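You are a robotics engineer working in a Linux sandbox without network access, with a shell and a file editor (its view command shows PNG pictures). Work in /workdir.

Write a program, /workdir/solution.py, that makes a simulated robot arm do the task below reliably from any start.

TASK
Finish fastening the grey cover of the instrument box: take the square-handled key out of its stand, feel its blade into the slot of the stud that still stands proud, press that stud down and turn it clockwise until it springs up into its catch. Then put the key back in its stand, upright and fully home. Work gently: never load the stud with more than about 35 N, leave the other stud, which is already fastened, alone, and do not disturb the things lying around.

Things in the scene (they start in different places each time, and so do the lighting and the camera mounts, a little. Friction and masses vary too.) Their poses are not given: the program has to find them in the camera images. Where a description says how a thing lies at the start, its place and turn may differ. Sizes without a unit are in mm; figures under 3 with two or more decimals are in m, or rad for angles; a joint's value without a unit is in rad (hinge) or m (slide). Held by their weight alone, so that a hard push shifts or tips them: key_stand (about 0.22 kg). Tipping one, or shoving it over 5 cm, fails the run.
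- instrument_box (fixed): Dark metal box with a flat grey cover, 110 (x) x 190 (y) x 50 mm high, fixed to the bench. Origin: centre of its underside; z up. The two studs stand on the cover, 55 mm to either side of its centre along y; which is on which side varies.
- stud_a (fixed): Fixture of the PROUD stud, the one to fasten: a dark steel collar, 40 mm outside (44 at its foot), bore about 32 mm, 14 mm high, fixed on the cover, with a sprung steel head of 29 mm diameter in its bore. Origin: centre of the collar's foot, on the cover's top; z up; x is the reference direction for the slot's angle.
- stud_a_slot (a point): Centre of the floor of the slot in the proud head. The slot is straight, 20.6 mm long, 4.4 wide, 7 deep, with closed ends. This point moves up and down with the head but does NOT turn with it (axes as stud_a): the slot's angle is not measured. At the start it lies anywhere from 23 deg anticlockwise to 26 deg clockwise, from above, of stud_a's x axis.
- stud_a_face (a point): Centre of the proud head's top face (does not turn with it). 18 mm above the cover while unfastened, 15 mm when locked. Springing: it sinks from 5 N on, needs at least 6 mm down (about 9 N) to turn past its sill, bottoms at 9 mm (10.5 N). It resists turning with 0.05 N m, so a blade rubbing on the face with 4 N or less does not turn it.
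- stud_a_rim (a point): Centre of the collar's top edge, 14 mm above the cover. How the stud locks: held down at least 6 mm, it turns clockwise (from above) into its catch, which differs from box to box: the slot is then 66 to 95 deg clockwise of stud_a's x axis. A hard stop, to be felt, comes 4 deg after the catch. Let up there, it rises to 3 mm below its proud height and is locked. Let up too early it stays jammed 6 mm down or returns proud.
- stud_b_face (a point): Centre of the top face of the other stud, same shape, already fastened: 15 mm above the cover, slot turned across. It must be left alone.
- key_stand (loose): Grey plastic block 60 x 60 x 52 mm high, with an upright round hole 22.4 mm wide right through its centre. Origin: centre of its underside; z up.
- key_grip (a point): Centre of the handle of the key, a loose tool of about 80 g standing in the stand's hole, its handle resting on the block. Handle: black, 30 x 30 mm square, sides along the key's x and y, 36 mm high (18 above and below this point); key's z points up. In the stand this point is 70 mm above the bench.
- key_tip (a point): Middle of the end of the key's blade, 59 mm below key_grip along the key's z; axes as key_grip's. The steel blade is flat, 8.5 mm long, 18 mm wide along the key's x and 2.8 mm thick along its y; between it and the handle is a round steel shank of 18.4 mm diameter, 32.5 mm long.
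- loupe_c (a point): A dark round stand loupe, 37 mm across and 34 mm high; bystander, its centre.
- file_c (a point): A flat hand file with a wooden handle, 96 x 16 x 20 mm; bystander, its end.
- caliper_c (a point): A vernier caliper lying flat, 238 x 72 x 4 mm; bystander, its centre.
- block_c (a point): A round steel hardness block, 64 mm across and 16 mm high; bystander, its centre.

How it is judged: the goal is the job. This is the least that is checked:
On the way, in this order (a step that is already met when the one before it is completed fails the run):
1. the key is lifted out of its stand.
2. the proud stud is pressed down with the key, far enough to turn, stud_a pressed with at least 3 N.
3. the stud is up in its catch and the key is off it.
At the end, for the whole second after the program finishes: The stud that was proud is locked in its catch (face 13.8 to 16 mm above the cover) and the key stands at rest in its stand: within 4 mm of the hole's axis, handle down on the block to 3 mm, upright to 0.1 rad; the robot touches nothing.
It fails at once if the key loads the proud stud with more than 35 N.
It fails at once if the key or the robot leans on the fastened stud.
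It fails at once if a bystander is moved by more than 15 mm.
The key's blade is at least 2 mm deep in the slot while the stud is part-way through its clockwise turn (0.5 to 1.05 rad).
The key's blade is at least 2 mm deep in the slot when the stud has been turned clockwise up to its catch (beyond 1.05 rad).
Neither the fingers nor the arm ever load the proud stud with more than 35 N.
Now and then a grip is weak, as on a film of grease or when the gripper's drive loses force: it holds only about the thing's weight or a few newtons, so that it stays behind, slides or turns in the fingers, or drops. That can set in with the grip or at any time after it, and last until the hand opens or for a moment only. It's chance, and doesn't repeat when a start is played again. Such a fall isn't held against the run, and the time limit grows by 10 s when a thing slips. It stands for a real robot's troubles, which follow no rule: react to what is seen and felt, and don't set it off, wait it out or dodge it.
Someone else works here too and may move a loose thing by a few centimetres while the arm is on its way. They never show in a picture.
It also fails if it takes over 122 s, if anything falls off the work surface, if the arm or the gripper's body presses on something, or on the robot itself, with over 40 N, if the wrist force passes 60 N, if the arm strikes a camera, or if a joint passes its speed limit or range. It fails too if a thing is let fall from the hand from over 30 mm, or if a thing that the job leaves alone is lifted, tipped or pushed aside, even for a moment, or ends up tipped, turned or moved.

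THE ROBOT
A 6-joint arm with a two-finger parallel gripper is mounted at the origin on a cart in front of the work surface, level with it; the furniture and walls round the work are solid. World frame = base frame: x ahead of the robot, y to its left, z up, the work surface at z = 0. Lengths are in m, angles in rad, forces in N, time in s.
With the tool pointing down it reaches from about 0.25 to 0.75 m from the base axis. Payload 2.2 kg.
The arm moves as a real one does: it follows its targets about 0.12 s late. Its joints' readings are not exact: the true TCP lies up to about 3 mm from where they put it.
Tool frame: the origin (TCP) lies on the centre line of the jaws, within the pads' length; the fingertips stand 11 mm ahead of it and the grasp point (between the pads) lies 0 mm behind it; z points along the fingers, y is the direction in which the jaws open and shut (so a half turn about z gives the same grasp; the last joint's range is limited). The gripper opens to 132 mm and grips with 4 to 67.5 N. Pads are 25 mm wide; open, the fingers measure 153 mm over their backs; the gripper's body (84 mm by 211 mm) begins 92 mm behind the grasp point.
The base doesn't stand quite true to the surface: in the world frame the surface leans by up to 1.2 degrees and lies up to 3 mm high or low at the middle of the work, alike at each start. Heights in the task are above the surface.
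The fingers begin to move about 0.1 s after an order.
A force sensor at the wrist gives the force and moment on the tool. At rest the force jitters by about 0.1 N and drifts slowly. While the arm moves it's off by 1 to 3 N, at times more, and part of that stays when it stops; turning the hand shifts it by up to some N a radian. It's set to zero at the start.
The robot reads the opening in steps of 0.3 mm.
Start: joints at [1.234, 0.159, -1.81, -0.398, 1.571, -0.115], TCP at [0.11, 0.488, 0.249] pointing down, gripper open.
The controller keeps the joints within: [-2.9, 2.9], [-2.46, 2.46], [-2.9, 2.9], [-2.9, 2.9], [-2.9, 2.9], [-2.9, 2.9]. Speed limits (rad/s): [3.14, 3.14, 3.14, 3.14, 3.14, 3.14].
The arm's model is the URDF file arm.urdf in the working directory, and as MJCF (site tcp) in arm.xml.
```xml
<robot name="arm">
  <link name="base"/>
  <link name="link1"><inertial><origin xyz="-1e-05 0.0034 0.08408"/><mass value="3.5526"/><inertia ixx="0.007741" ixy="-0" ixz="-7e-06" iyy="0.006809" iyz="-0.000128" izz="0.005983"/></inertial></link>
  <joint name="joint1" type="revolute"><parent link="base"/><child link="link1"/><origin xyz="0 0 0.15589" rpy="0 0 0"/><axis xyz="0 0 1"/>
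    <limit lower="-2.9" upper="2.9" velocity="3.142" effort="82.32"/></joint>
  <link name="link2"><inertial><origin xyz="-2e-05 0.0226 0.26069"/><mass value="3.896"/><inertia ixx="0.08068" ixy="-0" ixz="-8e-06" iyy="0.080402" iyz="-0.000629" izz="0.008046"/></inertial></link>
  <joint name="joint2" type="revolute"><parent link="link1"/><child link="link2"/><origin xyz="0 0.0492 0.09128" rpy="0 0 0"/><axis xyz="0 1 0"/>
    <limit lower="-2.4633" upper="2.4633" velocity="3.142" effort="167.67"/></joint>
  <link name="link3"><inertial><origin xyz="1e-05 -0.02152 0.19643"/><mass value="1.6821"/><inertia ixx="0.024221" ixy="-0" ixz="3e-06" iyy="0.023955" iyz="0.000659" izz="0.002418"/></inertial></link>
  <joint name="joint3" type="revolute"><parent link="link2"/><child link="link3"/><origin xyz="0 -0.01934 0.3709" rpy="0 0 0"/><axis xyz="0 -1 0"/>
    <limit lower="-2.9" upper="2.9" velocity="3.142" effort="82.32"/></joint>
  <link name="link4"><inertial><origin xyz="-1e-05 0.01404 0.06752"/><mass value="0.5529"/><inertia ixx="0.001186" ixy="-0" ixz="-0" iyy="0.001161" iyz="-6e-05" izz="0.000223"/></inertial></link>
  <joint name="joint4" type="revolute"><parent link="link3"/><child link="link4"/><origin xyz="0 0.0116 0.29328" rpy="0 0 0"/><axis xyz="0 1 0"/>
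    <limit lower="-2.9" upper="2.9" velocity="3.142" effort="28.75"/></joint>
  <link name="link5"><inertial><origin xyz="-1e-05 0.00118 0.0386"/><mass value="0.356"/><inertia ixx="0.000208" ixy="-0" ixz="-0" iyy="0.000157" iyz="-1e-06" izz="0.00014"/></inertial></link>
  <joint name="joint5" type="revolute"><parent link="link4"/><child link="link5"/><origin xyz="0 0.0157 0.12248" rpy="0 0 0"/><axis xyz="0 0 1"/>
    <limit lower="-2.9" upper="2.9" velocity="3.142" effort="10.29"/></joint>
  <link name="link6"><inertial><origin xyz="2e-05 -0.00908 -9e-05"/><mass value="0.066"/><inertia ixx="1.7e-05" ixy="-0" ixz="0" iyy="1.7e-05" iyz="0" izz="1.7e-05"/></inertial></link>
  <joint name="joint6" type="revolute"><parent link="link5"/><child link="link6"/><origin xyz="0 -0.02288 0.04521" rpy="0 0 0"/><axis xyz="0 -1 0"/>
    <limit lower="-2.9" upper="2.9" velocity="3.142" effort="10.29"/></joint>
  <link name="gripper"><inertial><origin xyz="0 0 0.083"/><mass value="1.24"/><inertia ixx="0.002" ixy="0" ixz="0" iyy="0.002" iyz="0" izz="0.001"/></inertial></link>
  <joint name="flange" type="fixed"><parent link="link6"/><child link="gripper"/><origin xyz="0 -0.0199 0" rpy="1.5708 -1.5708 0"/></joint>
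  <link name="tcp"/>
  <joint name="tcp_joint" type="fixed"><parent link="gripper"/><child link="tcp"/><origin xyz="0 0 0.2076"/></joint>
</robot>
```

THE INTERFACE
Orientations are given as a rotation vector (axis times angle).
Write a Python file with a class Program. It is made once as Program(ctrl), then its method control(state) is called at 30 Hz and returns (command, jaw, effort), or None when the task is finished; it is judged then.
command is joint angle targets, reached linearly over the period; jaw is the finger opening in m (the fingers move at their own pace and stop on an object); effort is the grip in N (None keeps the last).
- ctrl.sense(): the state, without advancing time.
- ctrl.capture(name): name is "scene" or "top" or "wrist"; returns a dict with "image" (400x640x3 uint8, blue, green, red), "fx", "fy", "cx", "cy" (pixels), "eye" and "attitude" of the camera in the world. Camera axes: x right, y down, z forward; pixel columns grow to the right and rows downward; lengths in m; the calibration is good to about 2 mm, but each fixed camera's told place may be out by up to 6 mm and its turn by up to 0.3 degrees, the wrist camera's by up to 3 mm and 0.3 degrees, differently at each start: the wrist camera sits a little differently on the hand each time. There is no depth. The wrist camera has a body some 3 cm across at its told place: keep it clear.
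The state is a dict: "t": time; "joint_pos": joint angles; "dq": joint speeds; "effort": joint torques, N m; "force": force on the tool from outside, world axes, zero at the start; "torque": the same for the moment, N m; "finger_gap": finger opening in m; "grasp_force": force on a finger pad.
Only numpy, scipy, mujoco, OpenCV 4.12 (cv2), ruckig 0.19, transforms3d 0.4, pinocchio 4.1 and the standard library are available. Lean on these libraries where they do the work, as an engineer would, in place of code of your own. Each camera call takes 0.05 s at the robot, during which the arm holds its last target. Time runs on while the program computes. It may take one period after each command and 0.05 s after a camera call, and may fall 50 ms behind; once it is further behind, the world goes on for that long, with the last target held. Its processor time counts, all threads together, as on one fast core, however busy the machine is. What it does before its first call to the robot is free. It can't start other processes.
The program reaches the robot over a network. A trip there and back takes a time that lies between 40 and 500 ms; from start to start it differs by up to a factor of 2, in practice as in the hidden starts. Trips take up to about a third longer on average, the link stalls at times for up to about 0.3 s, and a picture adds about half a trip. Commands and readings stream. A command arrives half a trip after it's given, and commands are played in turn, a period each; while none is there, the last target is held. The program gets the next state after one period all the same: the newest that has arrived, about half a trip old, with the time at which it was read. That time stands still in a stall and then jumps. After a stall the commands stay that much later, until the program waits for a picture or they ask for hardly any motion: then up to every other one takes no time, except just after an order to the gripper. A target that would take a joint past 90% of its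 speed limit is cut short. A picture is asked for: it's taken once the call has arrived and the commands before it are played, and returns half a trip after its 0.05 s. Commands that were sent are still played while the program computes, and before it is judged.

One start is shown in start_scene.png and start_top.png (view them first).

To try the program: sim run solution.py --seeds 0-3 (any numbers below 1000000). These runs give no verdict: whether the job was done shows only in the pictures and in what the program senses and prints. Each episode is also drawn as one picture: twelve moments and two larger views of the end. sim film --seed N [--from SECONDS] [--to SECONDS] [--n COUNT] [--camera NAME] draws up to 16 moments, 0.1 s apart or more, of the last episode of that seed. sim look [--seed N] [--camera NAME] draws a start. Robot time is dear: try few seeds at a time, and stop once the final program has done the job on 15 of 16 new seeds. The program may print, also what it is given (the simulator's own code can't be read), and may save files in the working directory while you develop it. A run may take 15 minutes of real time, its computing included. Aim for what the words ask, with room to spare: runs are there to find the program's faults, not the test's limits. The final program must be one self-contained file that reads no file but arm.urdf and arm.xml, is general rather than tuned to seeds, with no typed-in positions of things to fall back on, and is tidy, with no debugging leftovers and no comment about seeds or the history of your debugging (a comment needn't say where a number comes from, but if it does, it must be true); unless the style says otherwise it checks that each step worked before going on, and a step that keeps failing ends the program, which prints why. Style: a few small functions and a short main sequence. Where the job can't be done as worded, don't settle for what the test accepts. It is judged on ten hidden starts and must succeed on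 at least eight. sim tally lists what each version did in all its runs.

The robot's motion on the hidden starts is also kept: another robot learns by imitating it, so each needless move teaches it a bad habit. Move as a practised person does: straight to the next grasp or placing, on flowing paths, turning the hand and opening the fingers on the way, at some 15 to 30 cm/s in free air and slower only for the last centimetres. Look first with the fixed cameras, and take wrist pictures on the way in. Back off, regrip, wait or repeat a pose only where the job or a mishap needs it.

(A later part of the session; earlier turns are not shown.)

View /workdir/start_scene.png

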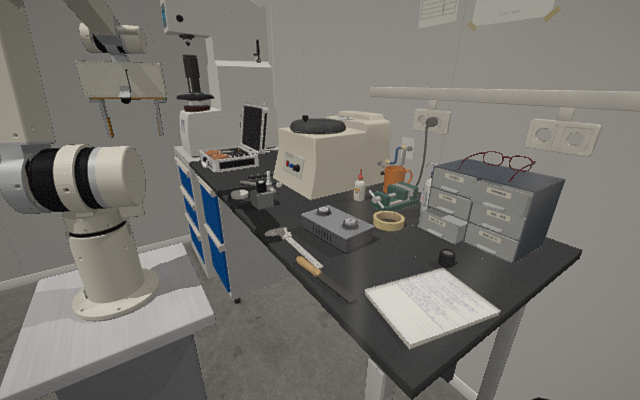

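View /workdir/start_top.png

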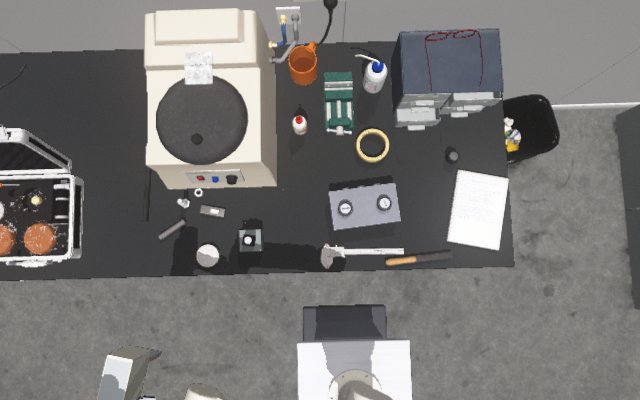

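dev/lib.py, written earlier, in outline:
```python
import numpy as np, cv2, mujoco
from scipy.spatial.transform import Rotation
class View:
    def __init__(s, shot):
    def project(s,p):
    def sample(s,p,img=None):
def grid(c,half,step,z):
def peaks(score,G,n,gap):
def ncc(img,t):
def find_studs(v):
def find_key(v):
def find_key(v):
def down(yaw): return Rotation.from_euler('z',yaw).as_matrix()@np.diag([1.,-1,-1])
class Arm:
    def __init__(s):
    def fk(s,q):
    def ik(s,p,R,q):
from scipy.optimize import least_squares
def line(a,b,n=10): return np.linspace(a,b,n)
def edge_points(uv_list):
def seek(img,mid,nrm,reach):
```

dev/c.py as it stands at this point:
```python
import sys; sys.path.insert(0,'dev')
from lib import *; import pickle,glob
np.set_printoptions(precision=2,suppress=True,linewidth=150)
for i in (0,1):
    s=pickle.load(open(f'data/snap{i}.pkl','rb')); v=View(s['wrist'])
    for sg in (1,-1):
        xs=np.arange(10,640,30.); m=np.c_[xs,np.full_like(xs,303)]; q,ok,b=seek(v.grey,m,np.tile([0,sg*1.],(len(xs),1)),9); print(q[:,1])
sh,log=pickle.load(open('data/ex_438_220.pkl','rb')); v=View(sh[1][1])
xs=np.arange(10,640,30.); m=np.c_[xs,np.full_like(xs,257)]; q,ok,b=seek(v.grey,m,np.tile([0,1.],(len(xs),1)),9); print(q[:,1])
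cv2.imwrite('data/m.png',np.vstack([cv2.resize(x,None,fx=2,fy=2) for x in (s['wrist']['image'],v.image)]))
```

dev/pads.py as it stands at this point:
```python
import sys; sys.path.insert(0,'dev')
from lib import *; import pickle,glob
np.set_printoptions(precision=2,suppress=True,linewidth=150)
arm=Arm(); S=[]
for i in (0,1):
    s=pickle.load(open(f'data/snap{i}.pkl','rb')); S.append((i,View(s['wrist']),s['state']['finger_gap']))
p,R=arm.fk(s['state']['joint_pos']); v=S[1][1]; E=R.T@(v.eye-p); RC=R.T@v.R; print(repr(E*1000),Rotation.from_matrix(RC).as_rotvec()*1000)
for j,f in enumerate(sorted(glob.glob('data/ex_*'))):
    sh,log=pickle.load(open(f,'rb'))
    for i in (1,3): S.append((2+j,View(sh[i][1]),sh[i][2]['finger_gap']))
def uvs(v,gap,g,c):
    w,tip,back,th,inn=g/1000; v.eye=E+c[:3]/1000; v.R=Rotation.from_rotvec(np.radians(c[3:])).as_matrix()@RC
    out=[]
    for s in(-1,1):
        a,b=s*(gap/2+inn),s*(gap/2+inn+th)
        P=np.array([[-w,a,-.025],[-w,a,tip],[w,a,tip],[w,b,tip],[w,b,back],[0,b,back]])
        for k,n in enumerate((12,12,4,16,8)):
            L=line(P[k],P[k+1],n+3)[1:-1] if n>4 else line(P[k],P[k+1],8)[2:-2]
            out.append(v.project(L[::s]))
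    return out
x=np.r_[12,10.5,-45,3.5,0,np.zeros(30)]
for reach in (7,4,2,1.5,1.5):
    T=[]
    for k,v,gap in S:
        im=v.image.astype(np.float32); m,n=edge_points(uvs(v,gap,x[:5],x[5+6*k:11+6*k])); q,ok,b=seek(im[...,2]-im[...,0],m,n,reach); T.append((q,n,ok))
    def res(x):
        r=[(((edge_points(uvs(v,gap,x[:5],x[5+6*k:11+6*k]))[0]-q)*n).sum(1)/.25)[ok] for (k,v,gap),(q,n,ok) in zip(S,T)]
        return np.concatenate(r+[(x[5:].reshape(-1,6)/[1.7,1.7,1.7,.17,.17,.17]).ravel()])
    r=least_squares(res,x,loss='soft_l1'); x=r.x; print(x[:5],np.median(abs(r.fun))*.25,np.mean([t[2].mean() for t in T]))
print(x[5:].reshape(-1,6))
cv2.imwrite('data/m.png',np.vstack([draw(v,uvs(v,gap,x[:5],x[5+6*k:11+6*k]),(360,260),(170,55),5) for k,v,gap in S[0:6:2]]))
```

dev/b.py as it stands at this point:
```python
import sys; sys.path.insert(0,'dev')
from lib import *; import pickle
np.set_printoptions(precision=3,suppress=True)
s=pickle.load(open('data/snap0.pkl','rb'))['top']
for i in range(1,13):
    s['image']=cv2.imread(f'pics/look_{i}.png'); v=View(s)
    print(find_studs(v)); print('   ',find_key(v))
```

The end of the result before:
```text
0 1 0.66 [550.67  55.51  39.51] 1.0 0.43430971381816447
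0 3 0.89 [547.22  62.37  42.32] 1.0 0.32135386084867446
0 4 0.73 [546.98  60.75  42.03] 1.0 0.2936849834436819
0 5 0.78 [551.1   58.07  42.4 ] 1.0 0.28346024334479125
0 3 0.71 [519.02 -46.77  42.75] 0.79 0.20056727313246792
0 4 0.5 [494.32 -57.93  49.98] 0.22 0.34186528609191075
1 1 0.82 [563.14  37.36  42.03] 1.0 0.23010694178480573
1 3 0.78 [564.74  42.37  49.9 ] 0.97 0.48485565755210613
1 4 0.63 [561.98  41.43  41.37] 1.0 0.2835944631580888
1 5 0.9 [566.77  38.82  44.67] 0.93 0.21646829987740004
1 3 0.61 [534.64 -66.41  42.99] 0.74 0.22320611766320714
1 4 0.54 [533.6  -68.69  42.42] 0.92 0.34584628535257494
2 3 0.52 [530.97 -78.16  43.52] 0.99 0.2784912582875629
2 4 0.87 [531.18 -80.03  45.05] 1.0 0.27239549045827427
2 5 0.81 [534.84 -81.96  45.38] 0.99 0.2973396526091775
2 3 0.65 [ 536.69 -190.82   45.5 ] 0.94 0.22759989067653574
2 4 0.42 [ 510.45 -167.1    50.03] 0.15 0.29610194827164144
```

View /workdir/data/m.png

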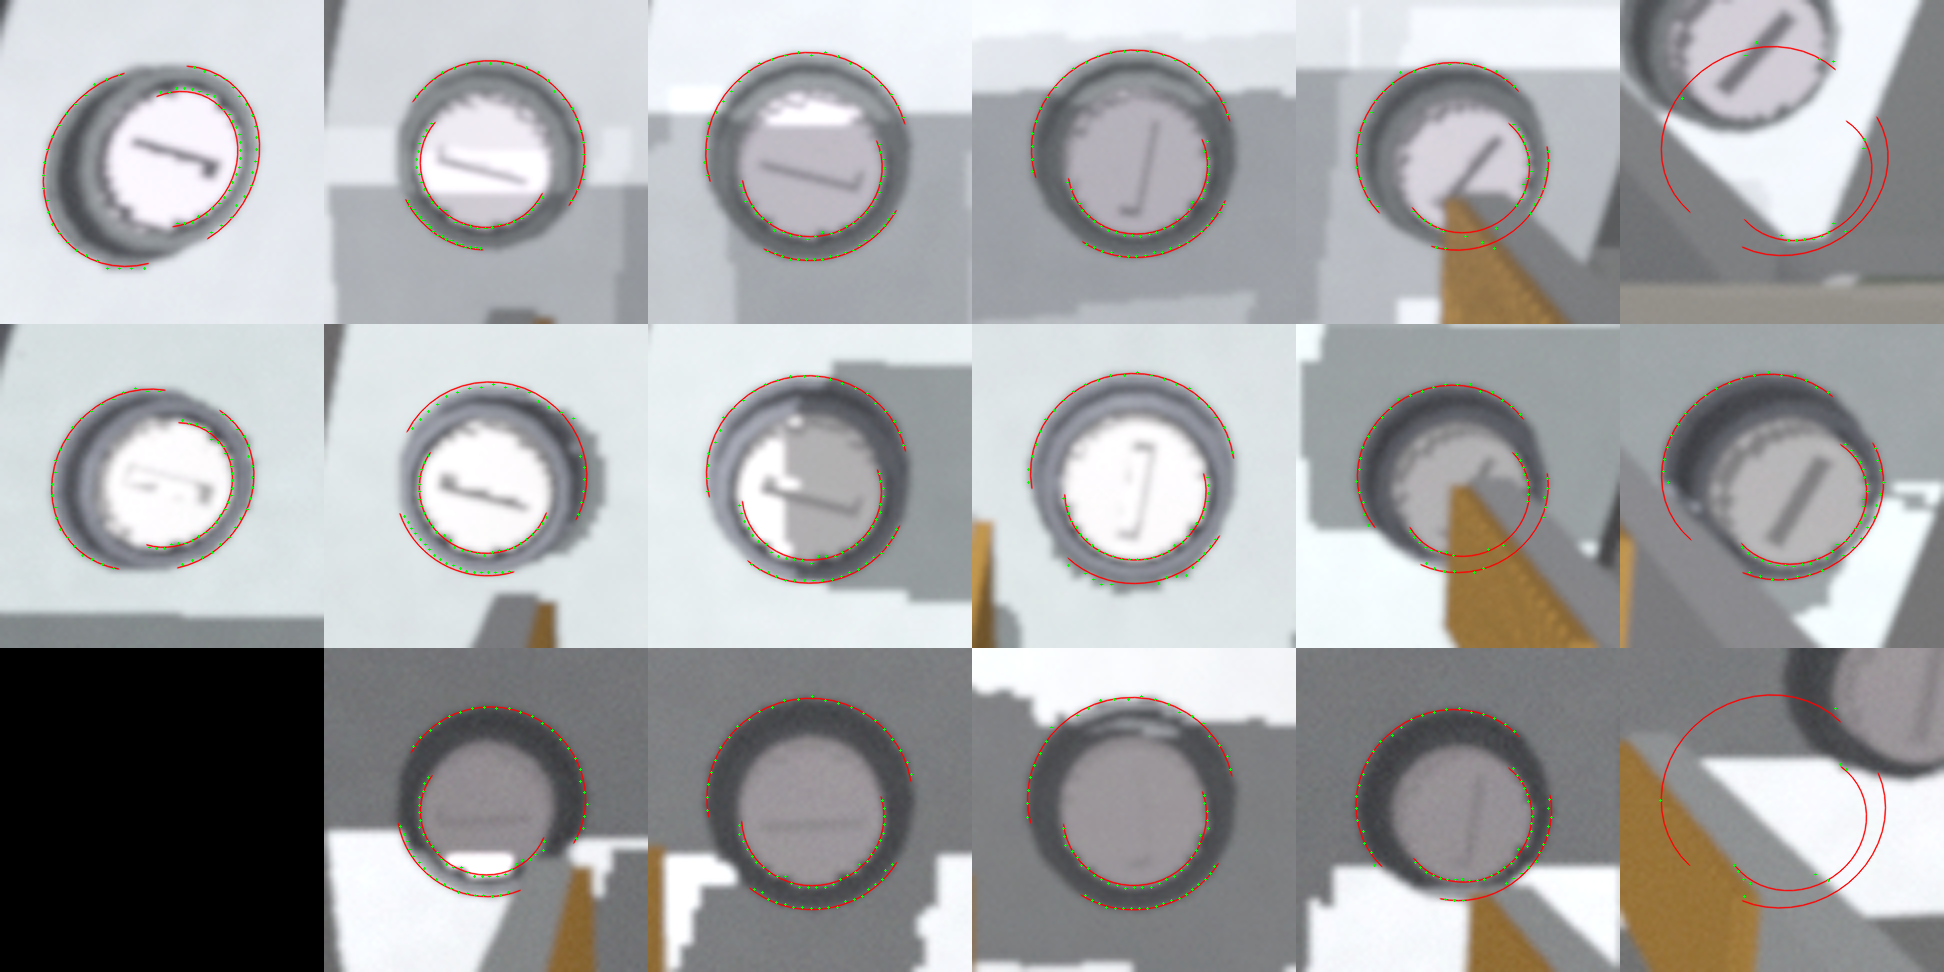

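```bash
cd /workdir; cat > dev/bundle.py <<'E'
import sys; sys.path.insert(0,'dev')
from lib import *; import pickle,glob,copy
np.set_printoptions(precision=2,suppress=True,linewidth=150)
arm=Arm()
CAM=np.array([[-3.29,1.59,-1.01,0,0.21,0.12],[0.37,1.59,0.87,0.1,-0.02,0.25],[-2.88,1.08,1.63,-0.13,0.35,0.11]])
def arc(c,r,a0,a1,n): 
    a=np.linspace(a0,a1,n); return c+r*np.c_[np.cos(a),np.sin(a),0*a]
def outl(v,c,h,g):
    d=v.eye-c; az=np.arctan2(d[1],d[0]); far=az+np.pi; g=g/1000
    o=[arc(c+[0,0,h+g[5]],g[0],far+1.6,far-1.6,30), arc(c+[0,0,g[1]],g[2],az-1.5,az+1.5,25), arc(c+[0,0,g[3]],g[4],far-.8,far+.8,15)]
    return [v.project(x) for x in o]
def cal(v,R,c):
    w=copy.copy(v); w.eye=v.eye+R@c[:3]/1000; w.R=Rotation.from_rotvec(R@np.radians(c[3:])).as_matrix()@v.R; return w
init={(0,1):[550.67,55.51,39.51],(0,3):[547.22,62.37,42.32],(0,4):[546.98,60.75,42.03],(0,5):[551.1,58.07,42.4],(1,1):[563.14,37.36,42.03],(1,3):[564.74,42.37,49.9],(1,4):[561.98,41.43,41.37],(1,5):[566.77,38.82,44.67],(2,3):[530.97,-78.16,43.52],(2,4):[531.18,-80.03,45.05],(2,5):[534.84,-81.96,45.38]}
O=[]; g0=np.array([14.5,0,22,14,20,0])
for j,f in enumerate(sorted(glob.glob('data/ex_*'))):
    sh,log=pickle.load(open(f,'rb'))
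    for i in (1,3,4,5):
        if (j,i) not in init: continue
        v=View(sh[i][1]); _,R=arm.fk(sh[i][2]['joint_pos']); x=np.array(init[j,i])/1000
        m,n=edge_points(outl(cal(v,R,CAM[j]),x,.015,g0)); q,ok,g=seek(v.grey,m,n,2); O.append((j,v,R,q,n,ok))
rob=lambda r: np.sign(r)*np.sqrt(np.log1p(r*r))
for free in (0,1):
    def res(x):
        r=[rob(((edge_points(outl(cal(v,R,x[15+6*j:21+6*j]),x[6+3*j:9+3*j]/1000,.015,x[:6]))[0]-q)*n).sum(1)[ok]/.3) for j,v,R,q,n,ok in O]
        d=x[15:].reshape(3,6)-CAM
        return np.concatenate(r+[(d/([3,3,.01,.01,.01,.01] if free else .01)).ravel(),(x[:6]-g0)/[1,1,1,1,1,.01]])
    r=least_squares(res,np.r_[g0,549,60,50,564,41,50,532,-80,50,CAM.ravel()]); x=r.x
    print(r.cost,x[:6],x[6:15]); print(x[15:].reshape(3,6)-CAM)
E
python3 dev/bundle.py
```

```text
456.595305423607 [14.49  0.05 21.01 12.04 19.97  0.  ] [549.33  61.41  50.36 565.72  41.99  52.88 534.01 -79.59  54.35]
[[ 0.01  0.   -0.   -0.01  0.03  0.01]
 [ 0.01 -0.    0.    0.01  0.03 -0.01]
 [ 0.   -0.    0.    0.02  0.01  0.01]]
282.4914814243119 [14.31  0.67 21.38 12.91 19.46  0.  ] [550.46  61.76  50.68 566.33  42.61  51.35 534.17 -79.22  53.01]
[[ 1.54 -0.24 -0.   -0.    0.    0.01]
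 [ 1.65 -0.51  0.    0.01  0.   -0.01]
 [ 0.95 -0.4  -0.    0.    0.    0.  ]]
```

```bash
cd /workdir; cat > dev/pads2.py <<'E'
exec(open('dev/pads.py').read().split('def uvs')[0])
def uvs(v,gap,g,c):
    w,tip,back,th,inn,wb,innb,xo,thb=g/1000; v.eye=E+c[:3]/1000; v.R=Rotation.from_rotvec(np.radians(c[3:])).as_matrix()@RC
    out=[]
    for s in(-1,1):
        a,b,ab,bb=s*(gap/2+inn),s*(gap/2+inn+th),s*(gap/2+innb),s*(gap/2+innb+thb)
        P=np.array([[-(w+wb)/2,(a+ab)/2,(tip+back)/2],[-w,a,tip],[w,a,tip],[w,b,tip],[wb,bb,back],[0,bb,back]])+[xo,0,0]
        for k,n in enumerate((12,12,4,16,8)):
            L=line(P[k],P[k+1],n+3)[1:-1] if n>4 else line(P[k],P[k+1],8)[2:-2]
            out.append(v.project(L[::s]))
    return out
for sx in (.01,3):
  x=np.r_[11.2,5,-53,2.6,-.8,11.2,-.8,0,2.6,np.zeros(30)]
  for reach in (7,3,1.5):
    T=[]
    for k,v,gap in S:
        im=v.image.astype(np.float32); m,n=edge_points(uvs(v,gap,x[:9],x[9+6*k:15+6*k])); q,ok,b=seek(im[...,2]-im[...,0],m,n,reach); T.append((q,n,ok))
    def res(x):
        r=[(((edge_points(uvs(v,gap,x[:9],x[9+6*k:15+6*k]))[0]-q)*n).sum(1)/.25)[ok] for (k,v,gap),(q,n,ok) in zip(S,T)]
        r=[np.sign(a)*np.sqrt(np.log1p(a*a/4)*4) for a in r]
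        return np.concatenate(r+[(x[9:].reshape(-1,6)/[1.7,1.7,1.7,.1,.1,.1]).ravel(),[x[7]/sx]])
    r=least_squares(res,x); x=r.x
  print(x[:9],r.cost,np.median(abs(r.fun))*.25); print(x[9:].reshape(-1,6))
cv2.imwrite('data/m.png',np.vstack([draw(v,uvs(v,gap,x[:9],x[9+6*k:15+6*k]),(360,260),(90,55),9) for k,v,gap in S[3:6:2]]))
E
python3 dev/pads2.py
```

```text
array([  70.08,  -17.9 , -187.62]) [-175.87 -176.31 1564.15]
[ 11.07   3.89 -54.18   2.59  -1.03  11.4   -0.93   0.     2.46] 447.58426941399154 0.17263971415725313
[[-0.14  3.03 -0.93 -0.1  -0.01  0.05]
 [ 0.29 -0.06 -0.8  -0.2  -0.01  0.06]
 [-3.04  1.74 -0.9   0.05  0.02  0.06]
 [ 0.39  1.64  0.86  0.14 -0.14  0.15]
 [-2.45  1.3   1.77 -0.1   0.1   0.13]]
[ 11.05   3.93 -54.23   2.59  -1.03  11.4   -0.97   0.98   2.48] 441.8553319306039 0.17422834694049316
[[ 0.82  3.04 -0.93 -0.09 -0.    0.05]
 [ 1.24 -0.08 -0.82 -0.21  0.    0.06]
 [-2.1   1.79 -0.9   0.06  0.04  0.08]
 [ 1.27  1.65  0.88  0.15 -0.13  0.12]
 [-1.54  1.33  1.77 -0.09  0.12  0.13]]
```

```bash
cd /workdir; cat > dev/keyfit.py <<'E'
from lib import *
def arc(c,r,a0,a1,n): 
    a=np.linspace(a0,a1,n); return c+r*np.c_[np.cos(a),np.sin(a),0*a]
rob=lambda r: np.sign(r)*np.sqrt(np.log1p(r*r))
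def fit(v,img,outline,x0,spread,reaches=(4,2,1.5)):
    x=x0=np.array(x0,float)
    for reach in reaches:
        m,n=edge_points([v.project(o) for o in outline(x)]); q,ok,g=seek(img,m,n,reach)
        def res(y):
            e=edge_points([v.project(o) for o in outline(y)])[0]
            return np.r_[rob(((e-q)*n).sum(1)[ok]/(reach/4)),(y-x0)/spread]
        r=least_squares(res,x,x_scale=spread,max_nfev=10); x=r.x
    return x,(abs(r.fun[:ok.sum()])<1).sum()/len(ok),q[ok]
def key_outline(v,x0):
    def o(x):
        c=x[:3]; out=[arc(c+[0,0,.018],x[4],2*np.pi,0,41)]
        for k in range(4):
            a=x[3]+k*np.pi/2; n=np.array([np.cos(a),np.sin(a),0]); t=np.array([-n[1],n[0],0])
            a0=x0[3]+k*np.pi/2; facing=(v.eye-x0[:3])@[np.cos(a0),np.sin(a0),0]>.015
            m=c+.015*n+[0,0,-.018 if facing else .018]; out.append(line(m-.011*t,m+.011*t,12))
        return out
    return o
def see_key(v,p):
    G=grid(p,.08,.001,.088); r=np.linalg.norm(grid((0,0),0.015,0.001,0),axis=2)
    t=cv2.GaussianBlur(1.*(r<.0115)*(1),(0,0),.8); lg=np.log(v.sample(G)+10)
    sc=ncc(lg,t); sc*=np.clip(cv2.filter2D(lg,-1,(t-t.mean())/np.sum((t-t.mean())**2)),0,1)
    s,c=peaks(sc,G,1,9)[0]; c=c-[0,0,.018]
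    def score(a):
        x=np.r_[c,a,.0115]; m,n=edge_points([v.project(o) for o in key_outline(v,x)(x)[1:]])
        L=lambda u: np.log(cv2.remap(v.grey,*u.astype(np.float32).T[:,None],cv2.INTER_LINEAR)+10)
        return np.mean(L(m+1.5*n)-L(m-1.5*n))
    a=max(np.radians(np.arange(-45,45,3)),key=score); x0=np.r_[c,a,.0115]
    return s,fit(v,v.grey,key_outline(v,x0),x0,np.array([.005,.005,.001,.2,.001]))
E
cat > dev/c.py <<'E'
import sys; sys.path.insert(0,'dev')
from keyfit import *; import pickle,glob,time
np.set_printoptions(precision=2,suppress=True,linewidth=150)
arm=Arm(); rows=[]
CAM=np.array([[-3.29,1.59,-1.01,0,0.21,0.12],[0.37,1.59,0.87,0.1,-0.02,0.25],[-2.88,1.08,1.63,-0.13,0.35,0.11]])+[1.4,-.4,0,0,0,0]
for j,f in enumerate(sorted(glob.glob('data/ex_*'))):
    sh,log=pickle.load(open(f,'rb')); k=find_key(View(sh[0][1]))[0][1]; row=[]
    for i in (1,2):
        v=View(sh[i][1]); _,R=arm.fk(sh[i][2]['joint_pos']); v.eye=v.eye+R@CAM[j,:3]/1000; v.R=Rotation.from_rotvec(R@np.radians(CAM[j,3:])).as_matrix()@v.R
        t=time.time(); s,(x,good,q)=see_key(v,k); print(k,s,x*[1e3,1e3,1e3,57.3,1e3],good,time.time()-t)
        row.append(draw(v,[v.project(o) for o in key_outline(v,x)(x)],v.project(x[:3]),(45,45),5,q))
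    rows.append(np.vstack(row))
cv2.imwrite('data/m.png',np.hstack(rows))
E
python3 dev/c.py
```

View /workdir/data/m.png

```text
[0.44 0.22 0.07] 0.3499926030635834 [440.69 216.98  68.63  27.15  10.13] 0.6071428571428571 0.10716795921325684
[0.44 0.22 0.07] 0.40289050340652466 [440.19 217.02  66.88  24.87  10.22] 0.6190476190476191 0.12636685371398926
[0.52 0.17 0.07] 0.6958286166191101 [510.71 169.46  68.41  30.82  10.4 ] 0.5595238095238095 0.1248636245727539
[0.52 0.17 0.07] 0.48744073510169983 [537.74 187.48  69.63 -14.96  11.  ] 0.19047619047619047 0.12877106666564941
[0.53 0.27 0.07] 0.25309810042381287 [525.64 271.51  68.67  27.85  10.16] 0.6428571428571429 0.1259784698486328
[0.53 0.27 0.07] 0.2888547480106354 [525.3  271.67  68.31  31.91  10.22] 0.5952380952380952 0.1307990550994873
```

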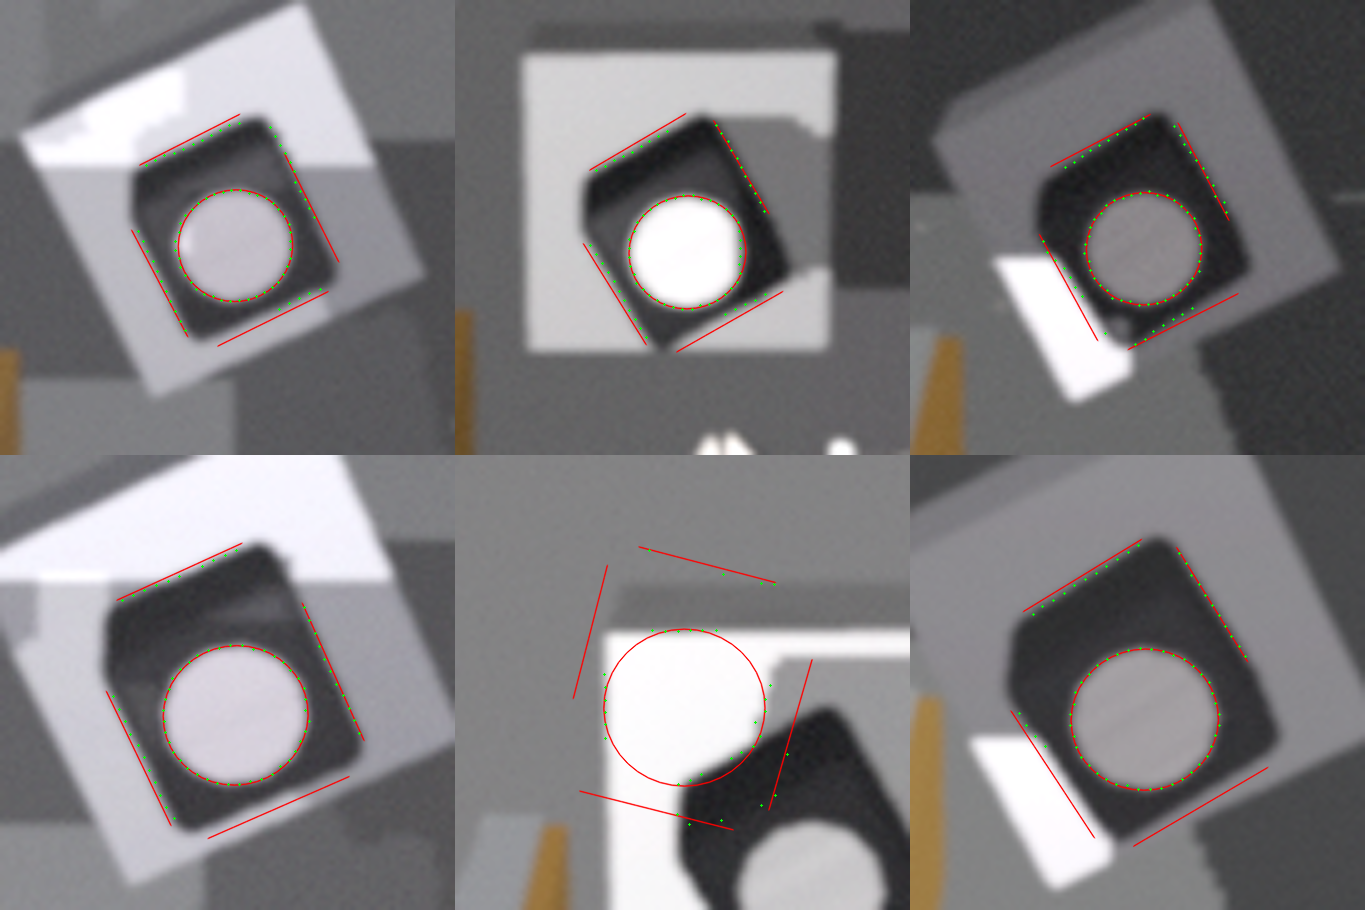

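```bash
cd /workdir; cat >> dev/keyfit.py <<'E'
def rings(v,c,half,step,pairs,cap=.4):
    G=grid(c,half,step,c[2]); L=np.log(v.sample(G)+10); m=int(np.max(pairs)/step)+2; n=len(L)
    P=np.pad(L,m,mode='edge'); sc=np.zeros_like(L)
    at=lambda r,a: cv2.getRectSubPix(P,(n,n),(m+(n-1)/2+r/step*np.cos(a),m+(n-1)/2+r/step*np.sin(a)))
    for b,d in pairs:
        for a in np.arange(16)*np.pi/8: sc+=np.clip((at(b,a)-at(d,a))/cap,-1,1)
    return peaks(cv2.GaussianBlur(sc,(0,0),1)/16/len(pairs),G,4,9)
def key_outline(v,x0):
    def o(x):
        c=x[:3]; out=[arc(c+[0,0,.018],x[4],2*np.pi,0,41)]
        for k in range(4):
            a=x[3]+k*np.pi/2; n=np.array([np.cos(a),np.sin(a),0]); t=np.array([-n[1],n[0],0])
            a0=x0[3]+k*np.pi/2; facing=(v.eye-x0[:3])@[np.cos(a0),np.sin(a0),0]>.015
            m=c+x[5]*n+[0,0,-.018 if facing else .018]; out.append(line(m-.010*t,m+.010*t,12))
        return out
    return o
def see_key(v,p):
    P=rings(v,np.r_[p[:2],.088],.08,.001,[(.008,.012)],.6); s,c=P[0]; c=c-[0,0,.018]
    def score(a):
        x=np.r_[c,a,.0102,.014]; m,n=edge_points([v.project(o) for o in key_outline(v,x)(x)[1:]])
        L=lambda u: np.log(cv2.remap(v.grey,*u.astype(np.float32).T[:,None],cv2.INTER_LINEAR)+10)
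        return np.mean(L(m+1.5*n)-L(m-1.5*n))
    a=max(np.radians(np.arange(-45,45,3)),key=score); x0=np.r_[c,a,.0102,.014]
    return np.array([p[0] for p in P]),fit(v,v.grey,key_outline(v,x0),x0,np.array([.005,.005,.001,.2,.001,.001]))
def top_key(v): return rings(v,(.45,0,.075),.45,.002,[(.005,.0145),(.024,.0145),(.024,.046)],.4)
def top_studs(v): return rings(v,(.45,0,.065),.45,.002,[(.010,.018),(.026,.018)],.3)
E
sed -i 's/57.3,1e3\]/57.3,1e3,1e3]/' dev/c.py; python3 dev/c.py
cat > dev/b.py <<'E'
import sys; sys.path.insert(0,'dev')
from keyfit import *; import pickle
np.set_printoptions(precision=3,suppress=True)
s=pickle.load(open('data/snap0.pkl','rb'))['top']
for i in range(1,13):
    s['image']=cv2.imread(f'pics/look_{i}.png'); v=View(s)
    for f in (top_key,top_studs): print('  '.join(f'{a:.2f} {b[:2]}' for a,b in f(v)))
E
python3 dev/b.py
```

```text
[0.44 0.22 0.07] [0.94 0.57 0.53 0.45] [440.97 217.24  69.79  25.53  10.09  14.  ] 0.8095238095238095 0.10352253913879395
[0.44 0.22 0.07] [0.95 0.55 0.52 0.43] [441.08 217.28  69.62  25.43  10.08  14.15] 0.75 0.08489274978637695
[0.52 0.17 0.07] [0.97 0.59 0.58 0.52] [511.12 169.74  69.85  29.22  10.3   13.62] 0.8095238095238095 0.0737760066986084
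[0.52 0.17 0.07] [0.97 0.6  0.53 0.53] [511.35 169.79  69.76  30.11  10.23  13.63] 0.8095238095238095 0.08469223976135254
[0.53 0.27 0.07] [0.94 0.51 0.43 0.43] [526.1  271.53  70.01  33.35  10.12  13.91] 0.8690476190476191 0.10526895523071289
[0.53 0.27 0.07] [0.95 0.43 0.41 0.4 ] [526.12 271.87  70.38  33.31  10.13  13.67] 0.8452380952380952 0.10945653915405273
0.94 [0.5   0.164]  0.49 [ 0.782 -0.308]  0.49 [0.772 0.024]  0.46 [0.86  0.022]
0.92 [ 0.53  -0.064]  0.92 [0.554 0.04 ]  0.82 [ 0.616 -0.266]  0.49 [0.56 0.41]
0.93 [0.514 0.26 ]  0.49 [0.772 0.012]  0.47 [0.862 0.01 ]  0.42 [ 0.778 -0.322]
0.91 [ 0.522 -0.086]  0.90 [ 0.526 -0.194]  0.76 [ 0.588 -0.27 ]  0.49 [0.564 0.406]
0.95 [0.4   0.224]  0.45 [0.746 0.032]  0.43 [ 0.754 -0.306]  0.41 [ 0.772 -0.228]
0.90 [0.508 0.07 ]  0.89 [ 0.482 -0.036]  0.81 [ 0.604 -0.248]  0.50 [0.4   0.224]
0.95 [0.404 0.15 ]  0.51 [0.758 0.02 ]  0.47 [ 0.764 -0.31 ]  0.43 [ 0.782 -0.23 ]
0.91 [0.544 0.042]  0.91 [ 0.53  -0.064]  0.77 [ 0.596 -0.246]  0.50 [0.552 0.41 ]
0.94 [0.456 0.248]  0.46 [0.774 0.014]  0.46 [ 0.898 -0.1  ]  0.44 [0.446 0.224]
0.92 [ 0.54  -0.174]  0.90 [ 0.552 -0.068]  0.71 [ 0.636 -0.3  ]  0.48 [0.578 0.414]
0.93 [0.486 0.312]  0.45 [0.784 0.04 ]  0.42 [0.478 0.286]  0.42 [ 0.788 -0.298]
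0.93 [ 0.5   -0.014]  0.92 [0.518 0.094]  0.79 [ 0.666 -0.28 ]  0.53 [0.486 0.312]
0.94 [0.444 0.202]  0.47 [0.76 0.03]  0.44 [ 0.766 -0.302]  0.42 [0.846 0.026]
0.92 [0.502 0.082]  0.92 [ 0.522 -0.024]  0.76 [ 0.598 -0.238]  0.51 [0.546 0.42 ]
0.95 [0.456 0.202]  0.49 [ 0.764 -0.002]  0.45 [ 0.762 -0.336]  0.43 [ 0.738 -0.352]
0.92 [ 0.508 -0.072]  0.92 [0.494 0.034]  0.72 [ 0.6   -0.312]  0.53 [0.438 0.18 ]
0.95 [0.398 0.212]  0.49 [0.766 0.042]  0.47 [0.856 0.042]  0.47 [ 0.898 -0.066]
0.91 [0.548 0.008]  0.89 [ 0.526 -0.098]  0.75 [ 0.636 -0.258]  0.49 [0.556 0.432]
0.94 [0.49  0.154]  0.49 [0.744 0.01 ]  0.47 [ 0.742 -0.328]  0.45 [0.832 0.002]
0.87 [ 0.502 -0.046]  0.87 [ 0.468 -0.152]  0.74 [ 0.57  -0.266]  0.59 [0.544 0.41 ]
0.93 [0.472 0.262]  0.50 [0.758 0.016]  0.45 [0.846 0.008]  0.43 [0.492 0.03 ]
0.91 [0.492 0.03 ]  0.91 [0.518 0.134]  0.72 [ 0.576 -0.246]  0.50 [0.784 0.014]
0.93 [0.402 0.256]  0.46 [0.784 0.012]  0.44 [ 0.81  -0.248]  0.43 [ 0.794 -0.328]
0.91 [0.51  0.046]  0.91 [ 0.494 -0.064]  0.73 [ 0.666 -0.282]  0.53 [0.402 0.256]
```

```bash
cd /workdir; cat > dev/explore2.py <<'E'
import sys,os,pickle; sys.path.insert(0,'/workdir/dev')
from keyfit import *
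def pads(v,p,R,gap):
    im=v.image.astype(np.float32); im=im[...,2]-im[...,0]
    def o(x):
        out=[]
        for s in(-1,1):
            a,b=s*(gap/2-.0009),s*(gap/2+.0017); w,tip,back=.0112,.0048,-.0533
            P=np.array([[-w,a,-.025],[-w,a,tip],[w,a,tip],[w,b,tip],[w,b,back],[0,b,back]])-x
            for k,n in enumerate((12,12,4,16,8)):
                L=line(P[k],P[k+1],n+3)[1:-1] if n>4 else line(P[k],P[k+1],8)[2:-2]
                out.append(p+L[::s]@R.T)
        return out
    return fit(v,im,o,np.zeros(3),np.full(3,.002),(8,4,2,1.5))[:2]
class Program:
    def __init__(s,c):
        s.c=c; s.arm=Arm(); s.st=c.sense(); s.q=s.st['joint_pos']; s.p,R=s.arm.fk(s.q); s.yaw=np.arctan2(R[1,0],R[0,0]); s.jaw=.06; s.off=np.zeros(3)
        s.shots=[]; s.log=[]; s.g=s.main()
    def control(s,st):
        s.st=st; s.log.append((st,s.q.copy()))
        try: next(s.g)
        except StopIteration:
            pickle.dump((s.shots,s.log,s.off),open(f'data/e2_{int(s.key[0]*1000)}_{int(s.key[1]*1000)}.pkl','wb')); return None
        return s.q,s.jaw,30
    def move(s,p,yaw,T,w=4):
        p0,y0=s.p,s.yaw; n=int(T*30)
        for i in range(1,n+1):
            u=i/n; u=u**3*(10-15*u+6*u*u)
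            s.p=p0+(np.array(p)-p0)*u; s.yaw=y0+(yaw-y0)*u
            s.q=s.arm.ik(s.p,down(s.yaw),s.q); yield
        for i in range(w): yield
    def shot(s,n):
        d=s.c.capture(n); s.shots.append((n,d,s.c.sense(),s.q.copy())); v=View(d)
        if n=='wrist': v.eye=v.eye+down(s.yaw)@s.off
        return v
    def main(s):
        v=s.shot('top'); k=s.key=top_key(v)[0][1]; a,b=sorted([x[1] for x in top_studs(v)[:2]],key=lambda p:-p[1]); print(k,a,b)
        off,g=pads(s.shot('wrist'),*s.arm.fk(s.q),s.st['finger_gap']); s.off=off+[.0014,-.0004,0]; print(off,g)
        yield from s.move([k[0]-.01,k[1],.15],0,2.2); sc,(x,g,_)=see_key(s.shot('wrist'),k); print(x,g)
        yaw=x[3]
        yield from s.move([x[0],x[1],.11],yaw,.8); s.shot('wrist')
        yield from s.move([x[0],x[1],.07],yaw,.8); s.jaw=0.02
        for i in range(30): yield
        s.shot('wrist'); s.shot('scene')
        yield from s.move([x[0],x[1],.15],yaw,1); s.shot('wrist'); s.shot('scene')
        yield from s.move([a[0]-.06,a[1]+.07,.16],0,1.5); s.shot('wrist'); s.shot('scene')
        yield from s.move([a[0],a[1],.155],0,1); s.shot('wrist'); s.shot('scene')
        yield from s.move([x[0]-.02,x[1],.15],yaw,1.5); s.shot('wrist')
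        yield from s.move([x[0],x[1],.125],yaw,.8)
        yield from s.move([x[0],x[1],.071],yaw,2); s.jaw=.06
        for i in range(30): yield
E
sim run dev/explore2.py --seeds 5-7;  python3 - <<'E'
import pickle,glob,cv2,numpy as np
rows=[]
for f in sorted(glob.glob('data/e2_*')):
    sh,log,_=pickle.load(open(f,'rb')); rows.append(np.vstack([s[1]['image'][:320] for s in sh[3:] if s[0]=='wrist']))
cv2.imwrite('data/m.png',np.hstack(rows))
E
```

View /workdir/data/m.png

```text
seed 5: ran (21.27 s, 0.12 s of it while the program computed)
  peaks (forces smoothed over 0.04 s; joint_speed as a share of its limit): {'wrist_N': 59.68, 'joint_speed': 0.29}
  printed:
    [0.424 0.154 0.075] [0.568 0.044 0.065] [ 0.552 -0.064  0.065]
    [-0.00331252  0.00060118 -0.00165488] 0.8921568627450981
    [0.42187609 0.15241585 0.0697507  0.22557451 0.01018746 0.01434695] 0.8333333333333334
seed 6: ran (21.88 s)
  peaks (forces smoothed over 0.04 s; joint_speed as a share of its limit): {'wrist_N': 3.43, 'joint_speed': 0.38}
  printed:
    [0.458 0.244 0.075] [ 0.57  -0.074  0.065] [ 0.562 -0.184  0.065]
    [-0.0010404   0.00041276  0.00143821] 0.9901960784313726
    [ 0.45721055  0.24411295  0.0701451  -0.33593444  0.01045179  0.01383083] 1.0
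seed 7: ran (21.62 s, 0.05 s of it while the program computed)
  peaks (forces smoothed over 0.04 s; joint_speed as a share of its limit): {'wrist_N': 19.32, 'joint_speed': 0.29}
  printed:
    [0.494 0.292 0.075] [0.528 0.076 0.065] [ 0.51  -0.032  0.065]
    [-1.15922211e-03  1.90954872e-03 -3.07629343e-05] 0.9117647058823529
    [ 0.49193532  0.29021717  0.07020009 -0.31663458  0.01021367  0.01397646] 0.9642857142857143
seed 5 drawn, picture: /workdir/pics/film_8_5.png
seed 6 drawn, picture: /workdir/pics/film_8_6.png
seed 7 drawn, picture: /workdir/pics/film_8_7.png
3 run
```

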